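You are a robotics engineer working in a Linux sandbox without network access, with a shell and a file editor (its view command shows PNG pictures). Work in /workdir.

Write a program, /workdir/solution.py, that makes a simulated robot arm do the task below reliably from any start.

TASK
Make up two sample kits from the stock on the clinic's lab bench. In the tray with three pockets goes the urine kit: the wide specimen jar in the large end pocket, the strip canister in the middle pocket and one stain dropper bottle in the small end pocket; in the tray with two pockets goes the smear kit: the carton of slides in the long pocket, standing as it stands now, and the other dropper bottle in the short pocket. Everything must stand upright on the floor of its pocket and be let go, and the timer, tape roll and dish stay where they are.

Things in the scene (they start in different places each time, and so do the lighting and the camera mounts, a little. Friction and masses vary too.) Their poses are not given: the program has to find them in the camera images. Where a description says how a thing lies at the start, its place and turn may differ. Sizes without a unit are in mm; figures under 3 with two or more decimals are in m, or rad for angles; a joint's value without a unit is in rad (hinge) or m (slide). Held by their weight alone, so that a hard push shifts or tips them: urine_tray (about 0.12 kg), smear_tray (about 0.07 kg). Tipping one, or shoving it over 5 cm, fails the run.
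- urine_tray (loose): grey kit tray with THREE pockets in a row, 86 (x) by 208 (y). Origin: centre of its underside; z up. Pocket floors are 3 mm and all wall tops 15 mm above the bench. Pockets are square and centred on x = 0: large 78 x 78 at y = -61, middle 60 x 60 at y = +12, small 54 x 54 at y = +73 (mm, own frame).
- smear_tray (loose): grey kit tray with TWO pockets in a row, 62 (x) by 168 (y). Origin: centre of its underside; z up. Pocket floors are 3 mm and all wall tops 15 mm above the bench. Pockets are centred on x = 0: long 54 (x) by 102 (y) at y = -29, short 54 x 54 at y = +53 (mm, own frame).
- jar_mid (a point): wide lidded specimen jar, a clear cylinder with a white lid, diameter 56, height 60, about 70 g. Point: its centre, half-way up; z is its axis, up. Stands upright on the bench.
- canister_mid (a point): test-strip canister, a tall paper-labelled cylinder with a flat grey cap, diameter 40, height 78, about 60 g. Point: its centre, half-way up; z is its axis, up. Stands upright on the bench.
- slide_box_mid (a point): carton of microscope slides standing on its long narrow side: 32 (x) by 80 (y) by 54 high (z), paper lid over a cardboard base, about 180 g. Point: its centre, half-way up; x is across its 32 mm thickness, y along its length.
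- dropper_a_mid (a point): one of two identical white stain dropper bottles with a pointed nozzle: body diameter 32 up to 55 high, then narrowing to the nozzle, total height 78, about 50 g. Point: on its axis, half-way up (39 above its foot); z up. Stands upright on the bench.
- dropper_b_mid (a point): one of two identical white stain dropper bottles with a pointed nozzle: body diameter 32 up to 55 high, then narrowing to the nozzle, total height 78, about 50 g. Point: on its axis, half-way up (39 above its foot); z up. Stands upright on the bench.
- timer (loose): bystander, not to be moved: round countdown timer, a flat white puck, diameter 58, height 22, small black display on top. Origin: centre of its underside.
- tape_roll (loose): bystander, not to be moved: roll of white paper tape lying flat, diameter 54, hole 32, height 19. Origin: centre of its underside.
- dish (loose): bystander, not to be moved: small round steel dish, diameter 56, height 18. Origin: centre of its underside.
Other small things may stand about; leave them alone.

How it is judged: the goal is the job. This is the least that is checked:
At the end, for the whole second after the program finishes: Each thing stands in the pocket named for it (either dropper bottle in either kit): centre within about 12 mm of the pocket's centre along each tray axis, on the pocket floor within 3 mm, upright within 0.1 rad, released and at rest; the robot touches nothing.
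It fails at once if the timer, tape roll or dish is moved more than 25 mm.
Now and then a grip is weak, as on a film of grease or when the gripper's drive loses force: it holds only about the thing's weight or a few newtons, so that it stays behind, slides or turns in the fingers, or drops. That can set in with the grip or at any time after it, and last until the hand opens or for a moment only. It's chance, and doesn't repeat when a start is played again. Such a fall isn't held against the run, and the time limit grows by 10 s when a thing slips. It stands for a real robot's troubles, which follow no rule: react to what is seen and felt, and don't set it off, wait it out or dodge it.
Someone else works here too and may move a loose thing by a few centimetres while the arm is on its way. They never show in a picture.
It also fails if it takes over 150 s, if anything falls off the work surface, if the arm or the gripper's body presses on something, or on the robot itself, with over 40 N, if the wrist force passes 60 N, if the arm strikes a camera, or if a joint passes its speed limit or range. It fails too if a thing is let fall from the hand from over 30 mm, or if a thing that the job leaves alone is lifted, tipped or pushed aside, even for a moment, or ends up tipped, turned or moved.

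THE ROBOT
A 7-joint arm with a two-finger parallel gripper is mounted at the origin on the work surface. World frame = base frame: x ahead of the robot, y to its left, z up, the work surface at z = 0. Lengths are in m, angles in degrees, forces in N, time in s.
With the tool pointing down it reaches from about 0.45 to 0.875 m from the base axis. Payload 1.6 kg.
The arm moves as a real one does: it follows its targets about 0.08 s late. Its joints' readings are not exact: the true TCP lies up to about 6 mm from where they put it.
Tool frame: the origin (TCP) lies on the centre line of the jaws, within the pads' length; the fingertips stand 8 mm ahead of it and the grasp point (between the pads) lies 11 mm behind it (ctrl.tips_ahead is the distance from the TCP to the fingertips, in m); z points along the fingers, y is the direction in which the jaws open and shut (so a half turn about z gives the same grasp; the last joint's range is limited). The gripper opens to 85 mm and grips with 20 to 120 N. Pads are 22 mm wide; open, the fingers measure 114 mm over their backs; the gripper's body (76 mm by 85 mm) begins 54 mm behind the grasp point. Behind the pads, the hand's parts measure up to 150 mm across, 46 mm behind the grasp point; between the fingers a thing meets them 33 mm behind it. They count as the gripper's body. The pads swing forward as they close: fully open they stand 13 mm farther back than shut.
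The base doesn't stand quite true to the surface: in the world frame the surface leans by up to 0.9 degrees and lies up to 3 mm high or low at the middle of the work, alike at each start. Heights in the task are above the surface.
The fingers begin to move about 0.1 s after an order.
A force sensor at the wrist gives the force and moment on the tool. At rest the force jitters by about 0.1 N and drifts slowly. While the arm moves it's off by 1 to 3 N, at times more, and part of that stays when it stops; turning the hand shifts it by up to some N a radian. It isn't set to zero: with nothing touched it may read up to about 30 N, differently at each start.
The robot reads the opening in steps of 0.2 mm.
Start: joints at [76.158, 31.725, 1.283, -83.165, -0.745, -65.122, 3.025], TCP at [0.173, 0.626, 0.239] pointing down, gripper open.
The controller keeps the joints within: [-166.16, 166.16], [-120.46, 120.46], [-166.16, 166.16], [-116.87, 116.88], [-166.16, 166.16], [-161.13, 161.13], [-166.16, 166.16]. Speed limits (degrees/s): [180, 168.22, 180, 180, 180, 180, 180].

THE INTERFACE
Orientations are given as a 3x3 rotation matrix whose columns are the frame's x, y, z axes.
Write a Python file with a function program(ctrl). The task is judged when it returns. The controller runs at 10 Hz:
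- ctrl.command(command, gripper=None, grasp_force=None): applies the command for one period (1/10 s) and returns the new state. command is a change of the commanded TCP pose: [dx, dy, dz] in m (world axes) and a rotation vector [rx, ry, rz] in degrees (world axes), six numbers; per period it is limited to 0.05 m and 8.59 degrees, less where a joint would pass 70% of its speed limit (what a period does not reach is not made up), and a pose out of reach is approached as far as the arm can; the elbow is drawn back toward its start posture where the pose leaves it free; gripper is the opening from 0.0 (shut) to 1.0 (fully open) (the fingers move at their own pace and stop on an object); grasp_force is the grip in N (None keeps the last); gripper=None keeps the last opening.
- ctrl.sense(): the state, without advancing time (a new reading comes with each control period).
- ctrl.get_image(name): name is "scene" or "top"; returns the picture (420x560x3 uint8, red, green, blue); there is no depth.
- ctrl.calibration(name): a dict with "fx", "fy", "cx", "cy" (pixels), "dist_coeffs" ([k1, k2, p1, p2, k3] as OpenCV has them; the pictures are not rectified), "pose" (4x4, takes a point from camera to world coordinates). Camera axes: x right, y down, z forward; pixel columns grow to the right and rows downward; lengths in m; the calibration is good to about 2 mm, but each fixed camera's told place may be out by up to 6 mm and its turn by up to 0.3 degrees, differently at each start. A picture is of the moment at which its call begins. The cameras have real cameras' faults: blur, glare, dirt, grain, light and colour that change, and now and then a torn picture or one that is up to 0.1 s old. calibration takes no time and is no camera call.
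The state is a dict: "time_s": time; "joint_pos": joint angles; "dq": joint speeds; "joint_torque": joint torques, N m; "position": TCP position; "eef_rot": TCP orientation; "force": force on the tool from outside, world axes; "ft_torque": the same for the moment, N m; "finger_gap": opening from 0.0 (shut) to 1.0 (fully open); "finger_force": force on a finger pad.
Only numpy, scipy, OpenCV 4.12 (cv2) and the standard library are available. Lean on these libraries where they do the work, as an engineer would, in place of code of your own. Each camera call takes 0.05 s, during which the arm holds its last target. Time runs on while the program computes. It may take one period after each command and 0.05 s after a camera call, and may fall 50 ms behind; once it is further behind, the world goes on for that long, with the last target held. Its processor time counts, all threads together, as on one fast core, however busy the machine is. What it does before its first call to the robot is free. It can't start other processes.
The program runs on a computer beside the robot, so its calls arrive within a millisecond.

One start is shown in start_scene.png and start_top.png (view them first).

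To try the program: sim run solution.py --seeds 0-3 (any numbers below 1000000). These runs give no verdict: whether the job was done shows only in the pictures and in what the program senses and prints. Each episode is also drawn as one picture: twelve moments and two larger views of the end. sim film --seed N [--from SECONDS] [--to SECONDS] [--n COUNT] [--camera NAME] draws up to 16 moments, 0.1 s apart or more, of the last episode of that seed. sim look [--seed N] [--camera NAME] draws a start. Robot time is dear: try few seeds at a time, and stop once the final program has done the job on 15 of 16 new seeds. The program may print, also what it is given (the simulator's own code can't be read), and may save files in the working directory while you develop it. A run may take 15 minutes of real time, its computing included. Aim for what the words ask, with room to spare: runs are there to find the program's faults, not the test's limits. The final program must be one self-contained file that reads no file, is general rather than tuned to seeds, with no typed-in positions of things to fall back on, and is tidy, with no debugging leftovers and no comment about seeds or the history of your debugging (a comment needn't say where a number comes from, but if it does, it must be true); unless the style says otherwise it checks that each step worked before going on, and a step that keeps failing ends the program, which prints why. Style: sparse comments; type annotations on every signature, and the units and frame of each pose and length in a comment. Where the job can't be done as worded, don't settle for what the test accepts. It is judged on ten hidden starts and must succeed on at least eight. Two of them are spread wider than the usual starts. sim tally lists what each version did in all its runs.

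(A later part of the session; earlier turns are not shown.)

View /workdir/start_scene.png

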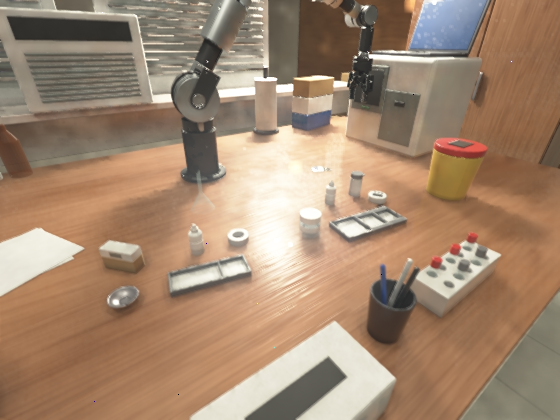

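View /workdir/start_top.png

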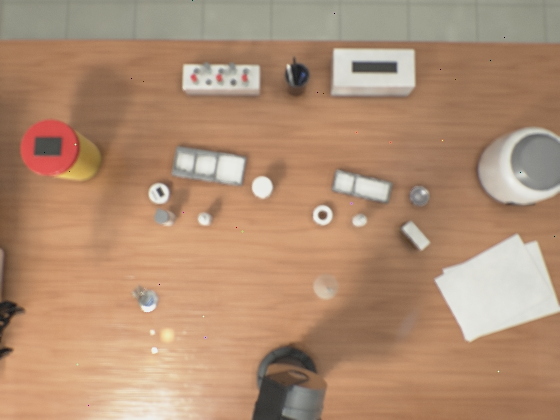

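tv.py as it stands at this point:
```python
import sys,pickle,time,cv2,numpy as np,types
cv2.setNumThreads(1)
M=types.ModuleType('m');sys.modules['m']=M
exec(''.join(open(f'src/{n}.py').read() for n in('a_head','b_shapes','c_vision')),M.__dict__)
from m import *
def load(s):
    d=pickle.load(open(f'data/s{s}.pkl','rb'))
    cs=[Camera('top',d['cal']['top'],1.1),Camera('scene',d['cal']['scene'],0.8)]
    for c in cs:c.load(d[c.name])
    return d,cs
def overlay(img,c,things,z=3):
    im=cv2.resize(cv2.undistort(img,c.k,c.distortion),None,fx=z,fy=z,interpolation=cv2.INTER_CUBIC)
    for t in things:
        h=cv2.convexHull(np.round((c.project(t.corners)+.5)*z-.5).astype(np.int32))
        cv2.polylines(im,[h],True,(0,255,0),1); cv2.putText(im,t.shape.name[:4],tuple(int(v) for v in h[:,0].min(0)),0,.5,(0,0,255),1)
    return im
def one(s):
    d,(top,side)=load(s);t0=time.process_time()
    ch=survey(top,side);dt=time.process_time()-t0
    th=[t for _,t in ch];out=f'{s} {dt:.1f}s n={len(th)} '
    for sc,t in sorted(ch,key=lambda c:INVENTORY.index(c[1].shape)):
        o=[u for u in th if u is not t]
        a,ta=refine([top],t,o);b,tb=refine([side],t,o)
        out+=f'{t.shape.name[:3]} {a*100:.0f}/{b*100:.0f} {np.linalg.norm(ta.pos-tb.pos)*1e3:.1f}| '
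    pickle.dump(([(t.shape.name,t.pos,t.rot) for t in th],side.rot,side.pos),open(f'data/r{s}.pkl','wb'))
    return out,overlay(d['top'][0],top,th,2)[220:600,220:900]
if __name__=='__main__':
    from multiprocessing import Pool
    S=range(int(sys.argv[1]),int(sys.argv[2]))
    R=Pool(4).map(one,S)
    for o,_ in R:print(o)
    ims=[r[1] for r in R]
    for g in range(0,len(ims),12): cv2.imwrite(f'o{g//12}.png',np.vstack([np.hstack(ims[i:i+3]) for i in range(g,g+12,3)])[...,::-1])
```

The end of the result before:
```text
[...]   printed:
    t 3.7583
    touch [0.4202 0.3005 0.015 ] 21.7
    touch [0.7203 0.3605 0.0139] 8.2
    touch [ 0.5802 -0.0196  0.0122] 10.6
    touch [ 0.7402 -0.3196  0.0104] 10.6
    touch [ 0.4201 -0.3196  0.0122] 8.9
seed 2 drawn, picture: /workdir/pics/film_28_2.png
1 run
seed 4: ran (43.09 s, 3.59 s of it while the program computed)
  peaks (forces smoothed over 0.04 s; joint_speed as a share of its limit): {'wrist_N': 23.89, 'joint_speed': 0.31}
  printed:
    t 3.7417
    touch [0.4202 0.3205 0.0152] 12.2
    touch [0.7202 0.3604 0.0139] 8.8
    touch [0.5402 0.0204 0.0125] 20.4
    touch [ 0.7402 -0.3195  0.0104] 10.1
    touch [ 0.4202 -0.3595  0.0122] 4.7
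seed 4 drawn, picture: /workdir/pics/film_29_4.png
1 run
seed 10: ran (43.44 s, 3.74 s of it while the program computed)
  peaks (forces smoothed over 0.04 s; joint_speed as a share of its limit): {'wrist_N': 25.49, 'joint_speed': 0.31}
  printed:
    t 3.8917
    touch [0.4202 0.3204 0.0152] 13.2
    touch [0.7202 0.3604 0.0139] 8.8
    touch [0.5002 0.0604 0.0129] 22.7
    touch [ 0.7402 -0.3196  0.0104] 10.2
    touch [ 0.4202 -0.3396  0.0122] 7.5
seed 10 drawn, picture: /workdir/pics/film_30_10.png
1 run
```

```bash
cd /workdir; cat > hv.py <<'E'
from tv import *
rows=[];T=[]
for s in (2,4,10):
    d=pickle.load(open(f'data/p{s}.pkl','rb'));T+=d['touch']
    if s==4: continue
    c=Camera('scene',d['cal']['scene'],.8);c.rot,c.pos=d['side']
    for k in (0,1):
      r=[]
      for st,im in d['ims'][k::3]:
        p=st['position'];u,v=c.project(p+UP*.03).astype(int)
        z=5;crop=cv2.resize(np.mean(im['scene'],0).astype(np.uint8)[v-45:v+45,u-40:u+40],None,fx=z,fy=z,interpolation=cv2.INTER_CUBIC)
        crop=(255*(crop/255.)**.7).astype(np.uint8)
        g=st['finger_gap']*85/2
        for sg in(-1,1):
            pts=block((-11,11),(sg*g,sg*(g+14)),(8-(12 if k==0 else 2),-30))@st['eef_rot'].T+p
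            cv2.polylines(crop,[cv2.convexHull(((c.project(pts)-(u-40,v-45)+.5)*z).astype(np.int32))],True,(0,255,0))
        r.append(crop)
      rows.append(np.hstack(r))
cv2.imwrite('h.png',np.vstack(rows)[...,::-1])
T=np.array(T);A=np.c_[T[:,:2],np.ones(len(T))];w=np.linalg.lstsq(A,T[:,2]-.008,rcond=None)[0];print(w,(A@w-T[:,2]+.008)*1e3)
d=pickle.load(open('data/p2.pkl','rb'))
cv2.imwrite('h2.png',np.vstack([np.hstack([d['ims'][i][1][n][0] for i in (0,3,12)]) for n in('top','scene')])[...,::-1])
print([(round(l['finger_gap']*85,1),round(l['finger_force'],1)) for l in d['log'][25:75]])
E
python3 hv.py
```

View /workdir/h.png

View /workdir/h2.png

```text
[-0.00507957  0.00476658  0.00769815] [-0.00794093 -0.18525924  0.45742479 -0.02673947 -0.11311485 -0.12339184
 -0.15501473  0.50182943 -0.01086134 -0.30971106 -0.14375931 -0.17124518
  0.52471323 -0.03082527 -0.20610425]
[(84.9, 0.0), (84.9, 0.0), (84.9, 0.0), (84.9, 0.0), (84.9, 0.0), (84.9, 0.0), (84.9, 0.0), (84.9, 0.0), (84.9, 0.0), (84.9, 0.0), (84.9, 0.0), (84.9, 0.0), (73.0, 0.0), (58.7, 0.0), (43.7, 0.0), (34.1, 0.0), (33.9, 0.0), (33.9, 0.0), (33.9, 0.0), (33.9, 0.0), (33.9, 0.0), (20.8, 0.0), (5.8, 0.0), (0.0, 0.0), (0.0, 0.0), (0.0, 0.0), (0.0, 0.0), (0.0, 0.0), (0.0, 0.0), (0.0, 0.0), (0.0, 0.0), (0.0, 0.0), (0.0, 0.0), (0.0, 0.0), (0.0, 0.0), (0.0, 0.0), (0.0, 0.0), (0.0, 0.0), (0.0, 0.0), (0.0, 0.0), (0.0, 0.9), (0.0, 10.6), (0.0, 13.1), (0.0, 12.4), (0.0, 11.9), (0.0, 0.0), (0.0, 0.0), (0.0, 0.0), (0.0, 0.0), (0.0, 0.0)]
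```

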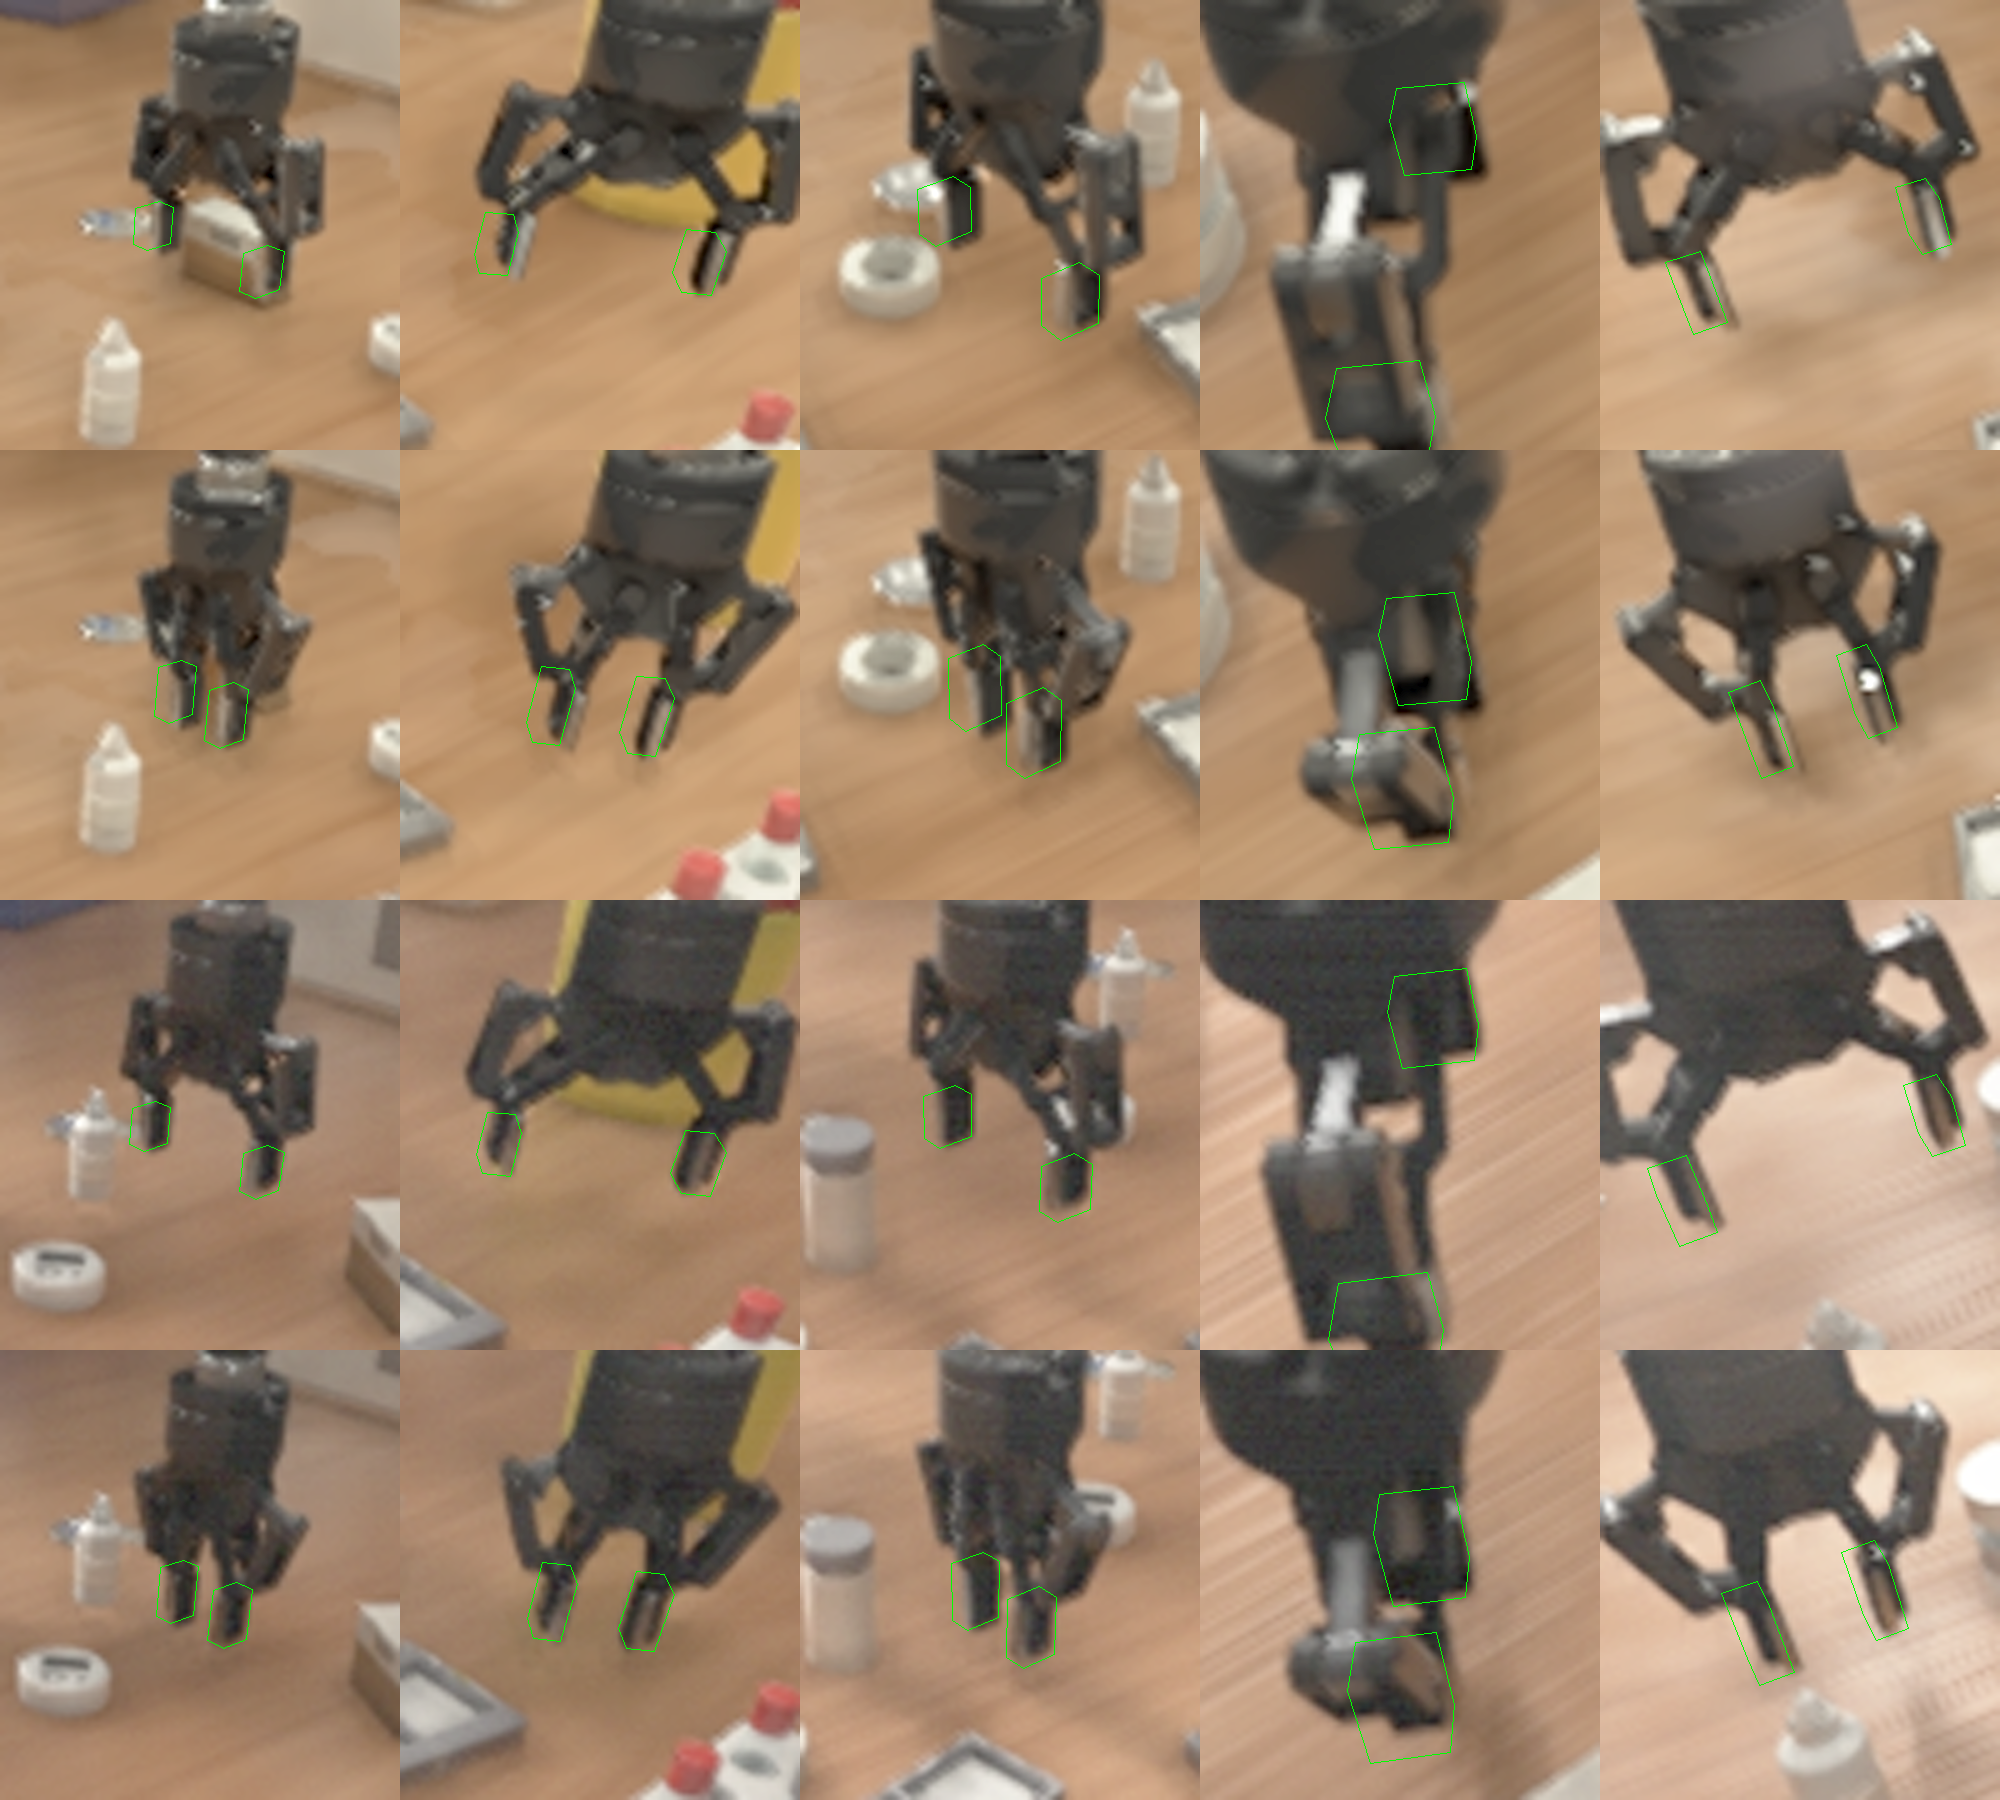

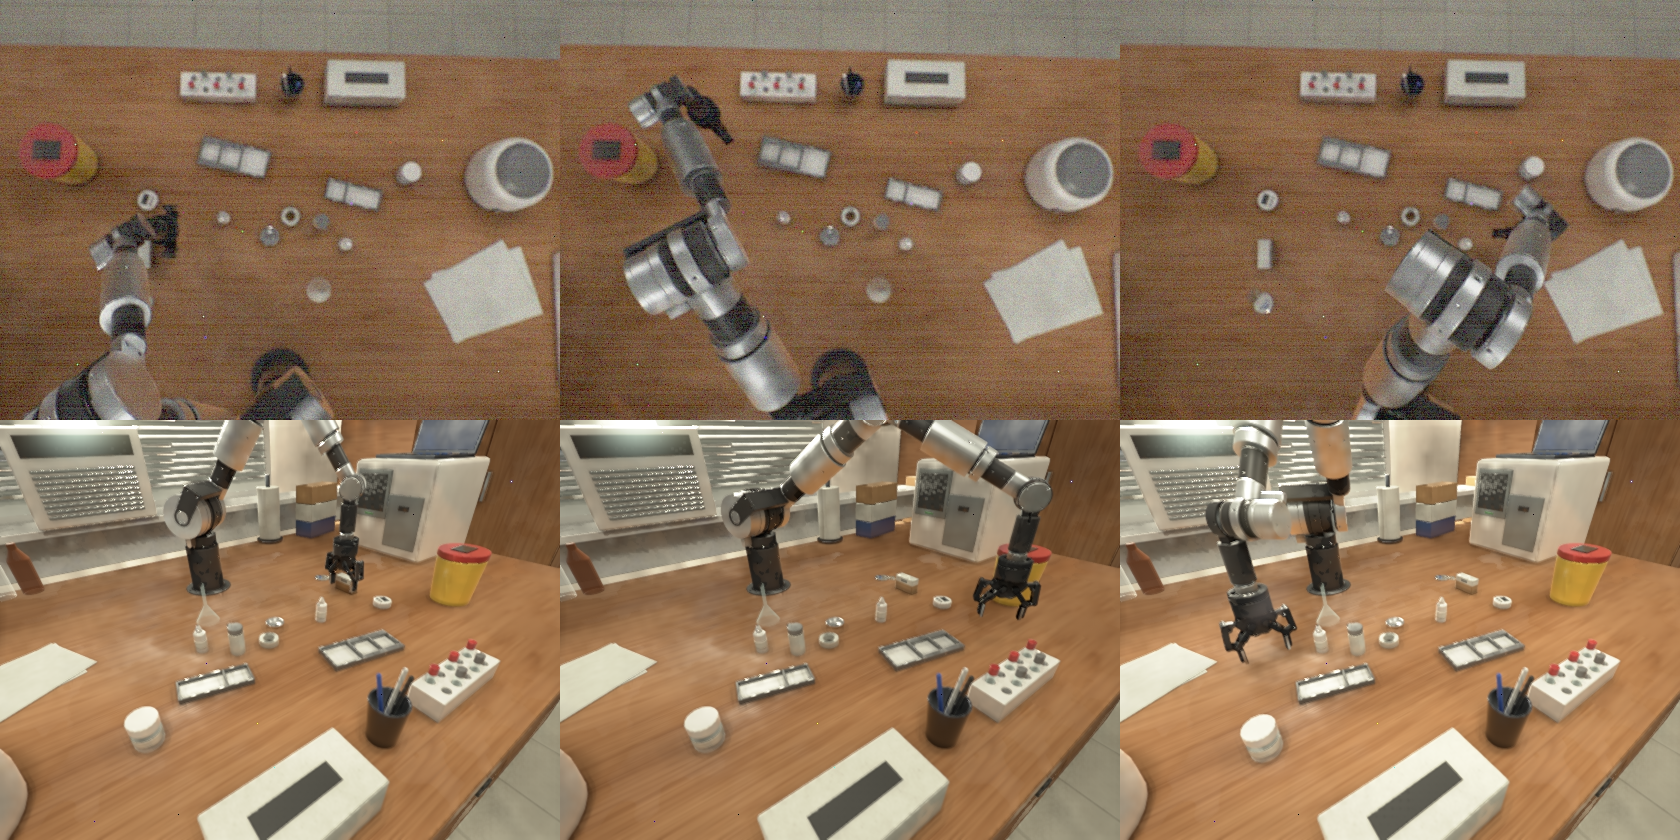

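```bash
cd /workdir; export OMP_NUM_THREADS=1 OPENBLAS_NUM_THREADS=1
sed -i 's/^BENCH = .*/BENCH = np.array([-0.0051, 0.0048, 0.0077])  # bench height z = BENCH . (x, y, 1) in m, measured by touch/' src/a_head.py
python3 tv.py 0 24 >/dev/null
cat > avg.py <<'E'
from tv import *
SH={s.name:s for s in INVENTORY}
acc={}
for s in range(24):
    d,(top,side)=load(s);r,side.rot,side.pos=pickle.load(open(f'data/r{s}.pkl','rb'))
    th=[Thing(SH[n],p,R) for n,p,R in r]
    for t in th:
        if t.shape.pockets: continue
        if refine([side],t,[u for u in th if u is not t])[0]<.8: continue
        v=side.pos-t.centre;v[2]=0;v/=np.linalg.norm(v);u=np.cross(UP,v)
        off=0
        if t.shape is CARTON:
            v2=t.rot[:,0]*np.sign(t.rot[:,0]@v)
            if v2@v<.7: continue
            v=v2;u=np.cross(UP,v);off=.016
        a,b=np.meshgrid(np.arange(-50,50,.5),np.arange(105,-25,-.5))
        P=t.pos+v*off+a[...,None]*u/1e3+b[...,None]*UP/1e3
        px=side.project(P).astype(np.float32)
        acc.setdefault(t.shape.name,[]).append(cv2.remap(side.planes/WEIGHTS+np.float32(WOOD),px[...,0],px[...,1],cv2.INTER_CUBIC))
cols=[]
for n,l in acc.items():
    m=np.median(l,0);print(n,len(l))
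    for c in (0,1): print(np.round(m[10::10,85:115,c].mean(1),2).tolist())
    im=np.vstack([m[...,0]*220+20,m[...,1]*200+20]);im[10::20,:8]=255;cols.append(im)
print(list(range(100,-25,-5)))
cv2.imwrite('avg.png',cv2.resize(np.hstack(cols).clip(0,255).astype(np.uint8),None,fx=1.4,fy=1.4))
# kinematics
from scipy.optimize import least_squares
L=pickle.load(open('data/p2.pkl','rb'))['log'][::3]
def fk(q,o,sg):
    R=np.eye(3);p=np.zeros(3)
    for i in range(7):
        p=p+R@o[i];R=R@Rotation.from_euler('zy'[i%2],q[i]*sg[i],degrees=True).as_matrix()
    return p,R
import itertools
best=min((sum(np.linalg.norm(fk(l['joint_pos'],np.zeros((7,3)),sg)[1][:,2]-l['eef_rot'][:,2]) for l in L[::15]),sg) for sg in itertools.product([1],*[(1,-1)]*5,[1]));print(best)
def mk(x): return np.array([[0,0,x[0]],[0,0,0],[0,x[4],x[1]],[x[5],0,0],[x[6],x[7],x[2]],[0,0,0],[x[8],0,x[3]]])
r=least_squares(lambda x:np.concatenate([fk(l['joint_pos'],mk(x),best[1])[0]-l['position'] for l in L]+[x[4:]*.01]),[.3,.4,.4,.3,0,0,0,0,0]);print(r.x.round(4),np.abs(r.fun).max())
E
python3 avg.py
```

View /workdir/avg.png

```text
jar 17
[-0.009999999776482582, -0.009999999776482582, -0.009999999776482582, 0.0, 0.029999999329447746, 0.550000011920929, 0.8799999952316284, 0.8999999761581421, 0.8899999856948853, 0.8899999856948853, 0.8999999761581421, 0.8399999737739563, 0.5600000023841858, 0.3199999928474426, 0.3400000035762787, 0.3199999928474426, 0.36000001430511475, 0.3799999952316284, 0.33000001311302185, 0.2800000011920929, 0.23000000417232513, 0.20000000298023224, 0.1599999964237213, 0.12999999523162842, 0.03999999910593033]
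[1.0399999618530273, 1.0399999618530273, 1.0299999713897705, 1.0299999713897705, 0.9800000190734863, 0.5199999809265137, 0.20000000298023224, 0.14000000059604645, 0.15000000596046448, 0.18000000715255737, 0.1899999976158142, 0.23000000417232513, 0.3799999952316284, 0.5, 0.44999998807907104, 0.41999998688697815, 0.2800000011920929, 0.3100000023841858, 0.4099999964237213, 0.5099999904632568, 0.5099999904632568, 0.5, 0.47999998927116394, 0.49000000953674316, 0.6299999952316284]
dropper 27
[-0.019999999552965164, -0.019999999552965164, -0.019999999552965164, -0.029999999329447746, 0.10999999940395355, 0.4099999964237213, 0.5099999904632568, 0.6000000238418579, 0.550000011920929, 0.6299999952316284, 0.7599999904632568, 0.6000000238418579, 0.4300000071525574, 0.38999998569488525, 0.4000000059604645, 0.4399999976158142, 0.3799999952316284, 0.36000001430511475, 0.3499999940395355, 0.30000001192092896, 0.2800000011920929, 0.27000001072883606, 0.11999999731779099, -0.0, -0.019999999552965164]
[1.0700000524520874, 1.0800000429153442, 1.0700000524520874, 1.059999942779541, 0.9200000166893005, 0.6100000143051147, 0.4399999976158142, 0.36000001430511475, 0.3499999940395355, 0.2800000011920929, 0.23000000417232513, 0.3499999940395355, 0.4399999976158142, 0.4300000071525574, 0.4399999976158142, 0.44999998807907104, 0.49000000953674316, 0.49000000953674316, 0.5, 0.5, 0.46000000834465027, 0.44999998807907104, 0.6399999856948853, 0.8700000047683716, 0.9399999976158142]
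timer 19
[0.019999999552965164, 0.029999999329447746, 0.03999999910593033, 0.029999999329447746, 0.009999999776482582, 0.009999999776482582, 0.0, -0.0, 0.0, -0.0, -0.009999999776482582, -0.019999999552965164, 0.20000000298023224, 0.6299999952316284, 0.5899999737739563, 0.4000000059604645, 0.49000000953674316, 0.6100000143051147, 0.8199999928474426, 0.699999988079071, 0.4300000071525574, 0.3499999940395355, 0.28999999165534973, 0.14000000059604645, 0.0]
[1.0099999904632568, 1.0099999904632568, 1.0099999904632568, 1.0199999809265137, 1.0399999618530273, 1.0399999618530273, 1.0399999618530273, 1.0499999523162842, 1.0499999523162842, 1.0499999523162842, 1.0499999523162842, 1.0299999713897705, 0.8399999737739563, 0.3199999928474426, 0.23000000417232513, 0.1599999964237213, 0.17000000178813934, 0.20000000298023224, 0.17000000178813934, 0.23999999463558197, 0.41999998688697815, 0.46000000834465027, 0.44999998807907104, 0.5299999713897705, 0.7300000190734863]
tape roll 17
[-0.029999999329447746, -0.019999999552965164, -0.029999999329447746, -0.019999999552965164, -0.019999999552965164, -0.029999999329447746, -0.019999999552965164, -0.019999999552965164, -0.019999999552965164, -0.019999999552965164, -0.019999999552965164, -0.019999999552965164, -0.009999999776482582, 0.36000001430511475, 0.7200000286102295, 0.44999998807907104, 0.3400000035762787, 0.3100000023841858, 0.4099999964237213, 0.6700000166893005, 0.5899999737739563, 0.33000001311302185, 0.27000001072883606, 0.18000000715255737, 0.05000000074505806]
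[1.059999942779541, 1.059999942779541, 1.059999942779541, 1.059999942779541, 1.0499999523162842, 1.0399999618530273, 1.0499999523162842, 1.0399999618530273, 1.0299999713897705, 1.0299999713897705, 1.0199999809265137, 1.0199999809265137, 0.949999988079071, 0.6000000238418579, 0.2800000011920929, 0.25999999046325684, 0.27000001072883606, 0.25999999046325684, 0.27000001072883606, 0.23000000417232513, 0.30000001192092896, 0.4399999976158142, 0.4300000071525574, 0.49000000953674316, 0.6800000071525574]
canister 10
[-0.03999999910593033, -0.05000000074505806, -0.009999999776482582, 0.25, 0.5199999809265137, 0.550000011920929, 0.5199999809265137, 0.3499999940395355, 0.23000000417232513, 0.27000001072883606, 0.41999998688697815, 0.4300000071525574, 0.4300000071525574, 0.4099999964237213, 0.4099999964237213, 0.4000000059604645, 0.38999998569488525, 0.3799999952316284, 0.3700000047683716, 0.3400000035762787, 0.3100000023841858, 0.2800000011920929, 0.1599999964237213, -0.0, -0.05000000074505806]
[1.090000033378601, 1.100000023841858, 1.0299999713897705, 0.6499999761581421, 0.23000000417232513, 0.11999999731779099, 0.15000000596046448, 0.23999999463558197, 0.3199999928474426, 0.33000001311302185, 0.41999998688697815, 0.46000000834465027, 0.4399999976158142, 0.4699999988079071, 0.4699999988079071, 0.4699999988079071, 0.49000000953674316, 0.49000000953674316, 0.5, 0.49000000953674316, 0.46000000834465027, 0.4699999988079071, 0.5899999737739563, 0.8399999737739563, 0.9599999785423279]
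carton 9
[-0.029999999329447746, -0.019999999552965164, -0.009999999776482582, 0.0, -0.0, 0.029999999329447746, 0.6200000047683716, 0.8600000143051147, 0.9300000071525574, 0.8100000023841858, 0.5400000214576721, 0.3499999940395355, 0.3100000023841858, 0.2800000011920929, 0.07000000029802322, -0.019999999552965164, -0.019999999552965164, -0.019999999552965164, -0.009999999776482582, -0.019999999552965164, -0.029999999329447746, -0.03999999910593033, -0.05999999865889549, -0.07000000029802322, -0.07000000029802322]
[1.0800000429153442, 1.0700000524520874, 1.0499999523162842, 1.0299999713897705, 1.059999942779541, 1.0, 0.5, 0.25999999046325684, 0.1899999976158142, 0.25999999046325684, 0.3499999940395355, 0.3100000023841858, 0.36000001430511475, 0.5899999737739563, 0.7900000214576721, 0.8500000238418579, 0.8299999833106995, 0.7900000214576721, 0.75, 0.7099999785423279, 0.7699999809265137, 0.8899999856948853, 0.9800000190734863, 1.0299999713897705, 1.0499999523162842]
dish 11
[-0.009999999776482582, -0.009999999776482582, -0.0, -0.009999999776482582, -0.019999999552965164, -0.009999999776482582, -0.009999999776482582, -0.0, -0.0, -0.009999999776482582, -0.009999999776482582, -0.0, 0.019999999552965164, 0.28999999165534973, 0.49000000953674316, 0.6100000143051147, 0.6600000262260437, 0.6600000262260437, 0.5699999928474426, 0.550000011920929, 0.4300000071525574, 0.019999999552965164, 0.019999999552965164, -0.0, 0.009999999776482582]
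[1.0399999618530273, 1.0299999713897705, 1.0399999618530273, 1.0199999809265137, 1.0399999618530273, 1.0299999713897705, 1.0099999904632568, 1.0399999618530273, 1.0499999523162842, 1.0499999523162842, 1.0499999523162842, 1.0399999618530273, 1.0, 0.6800000071525574, 0.23000000417232513, 0.05999999865889549, 0.07000000029802322, 0.05000000074505806, 0.05999999865889549, 0.07000000029802322, 0.25999999046325684, 0.47999998927116394, 0.5099999904632568, 0.5899999737739563, 0.7099999785423279]
[100, 95, 90, 85, 80, 75, 70, 65, 60, 55, 50, 45, 40, 35, 30, 25, 20, 15, 10, 5, 0, -5, -10, -15, -20]
(np.float64(1.922149312106993e-15), (1, 1, 1, -1, 1, -1, 1))
[ 0.2129  0.5103  0.4301  0.2281  0.0814 -0.0083  0.0014 -0.1088  0.0033] 0.005079888714364711
```

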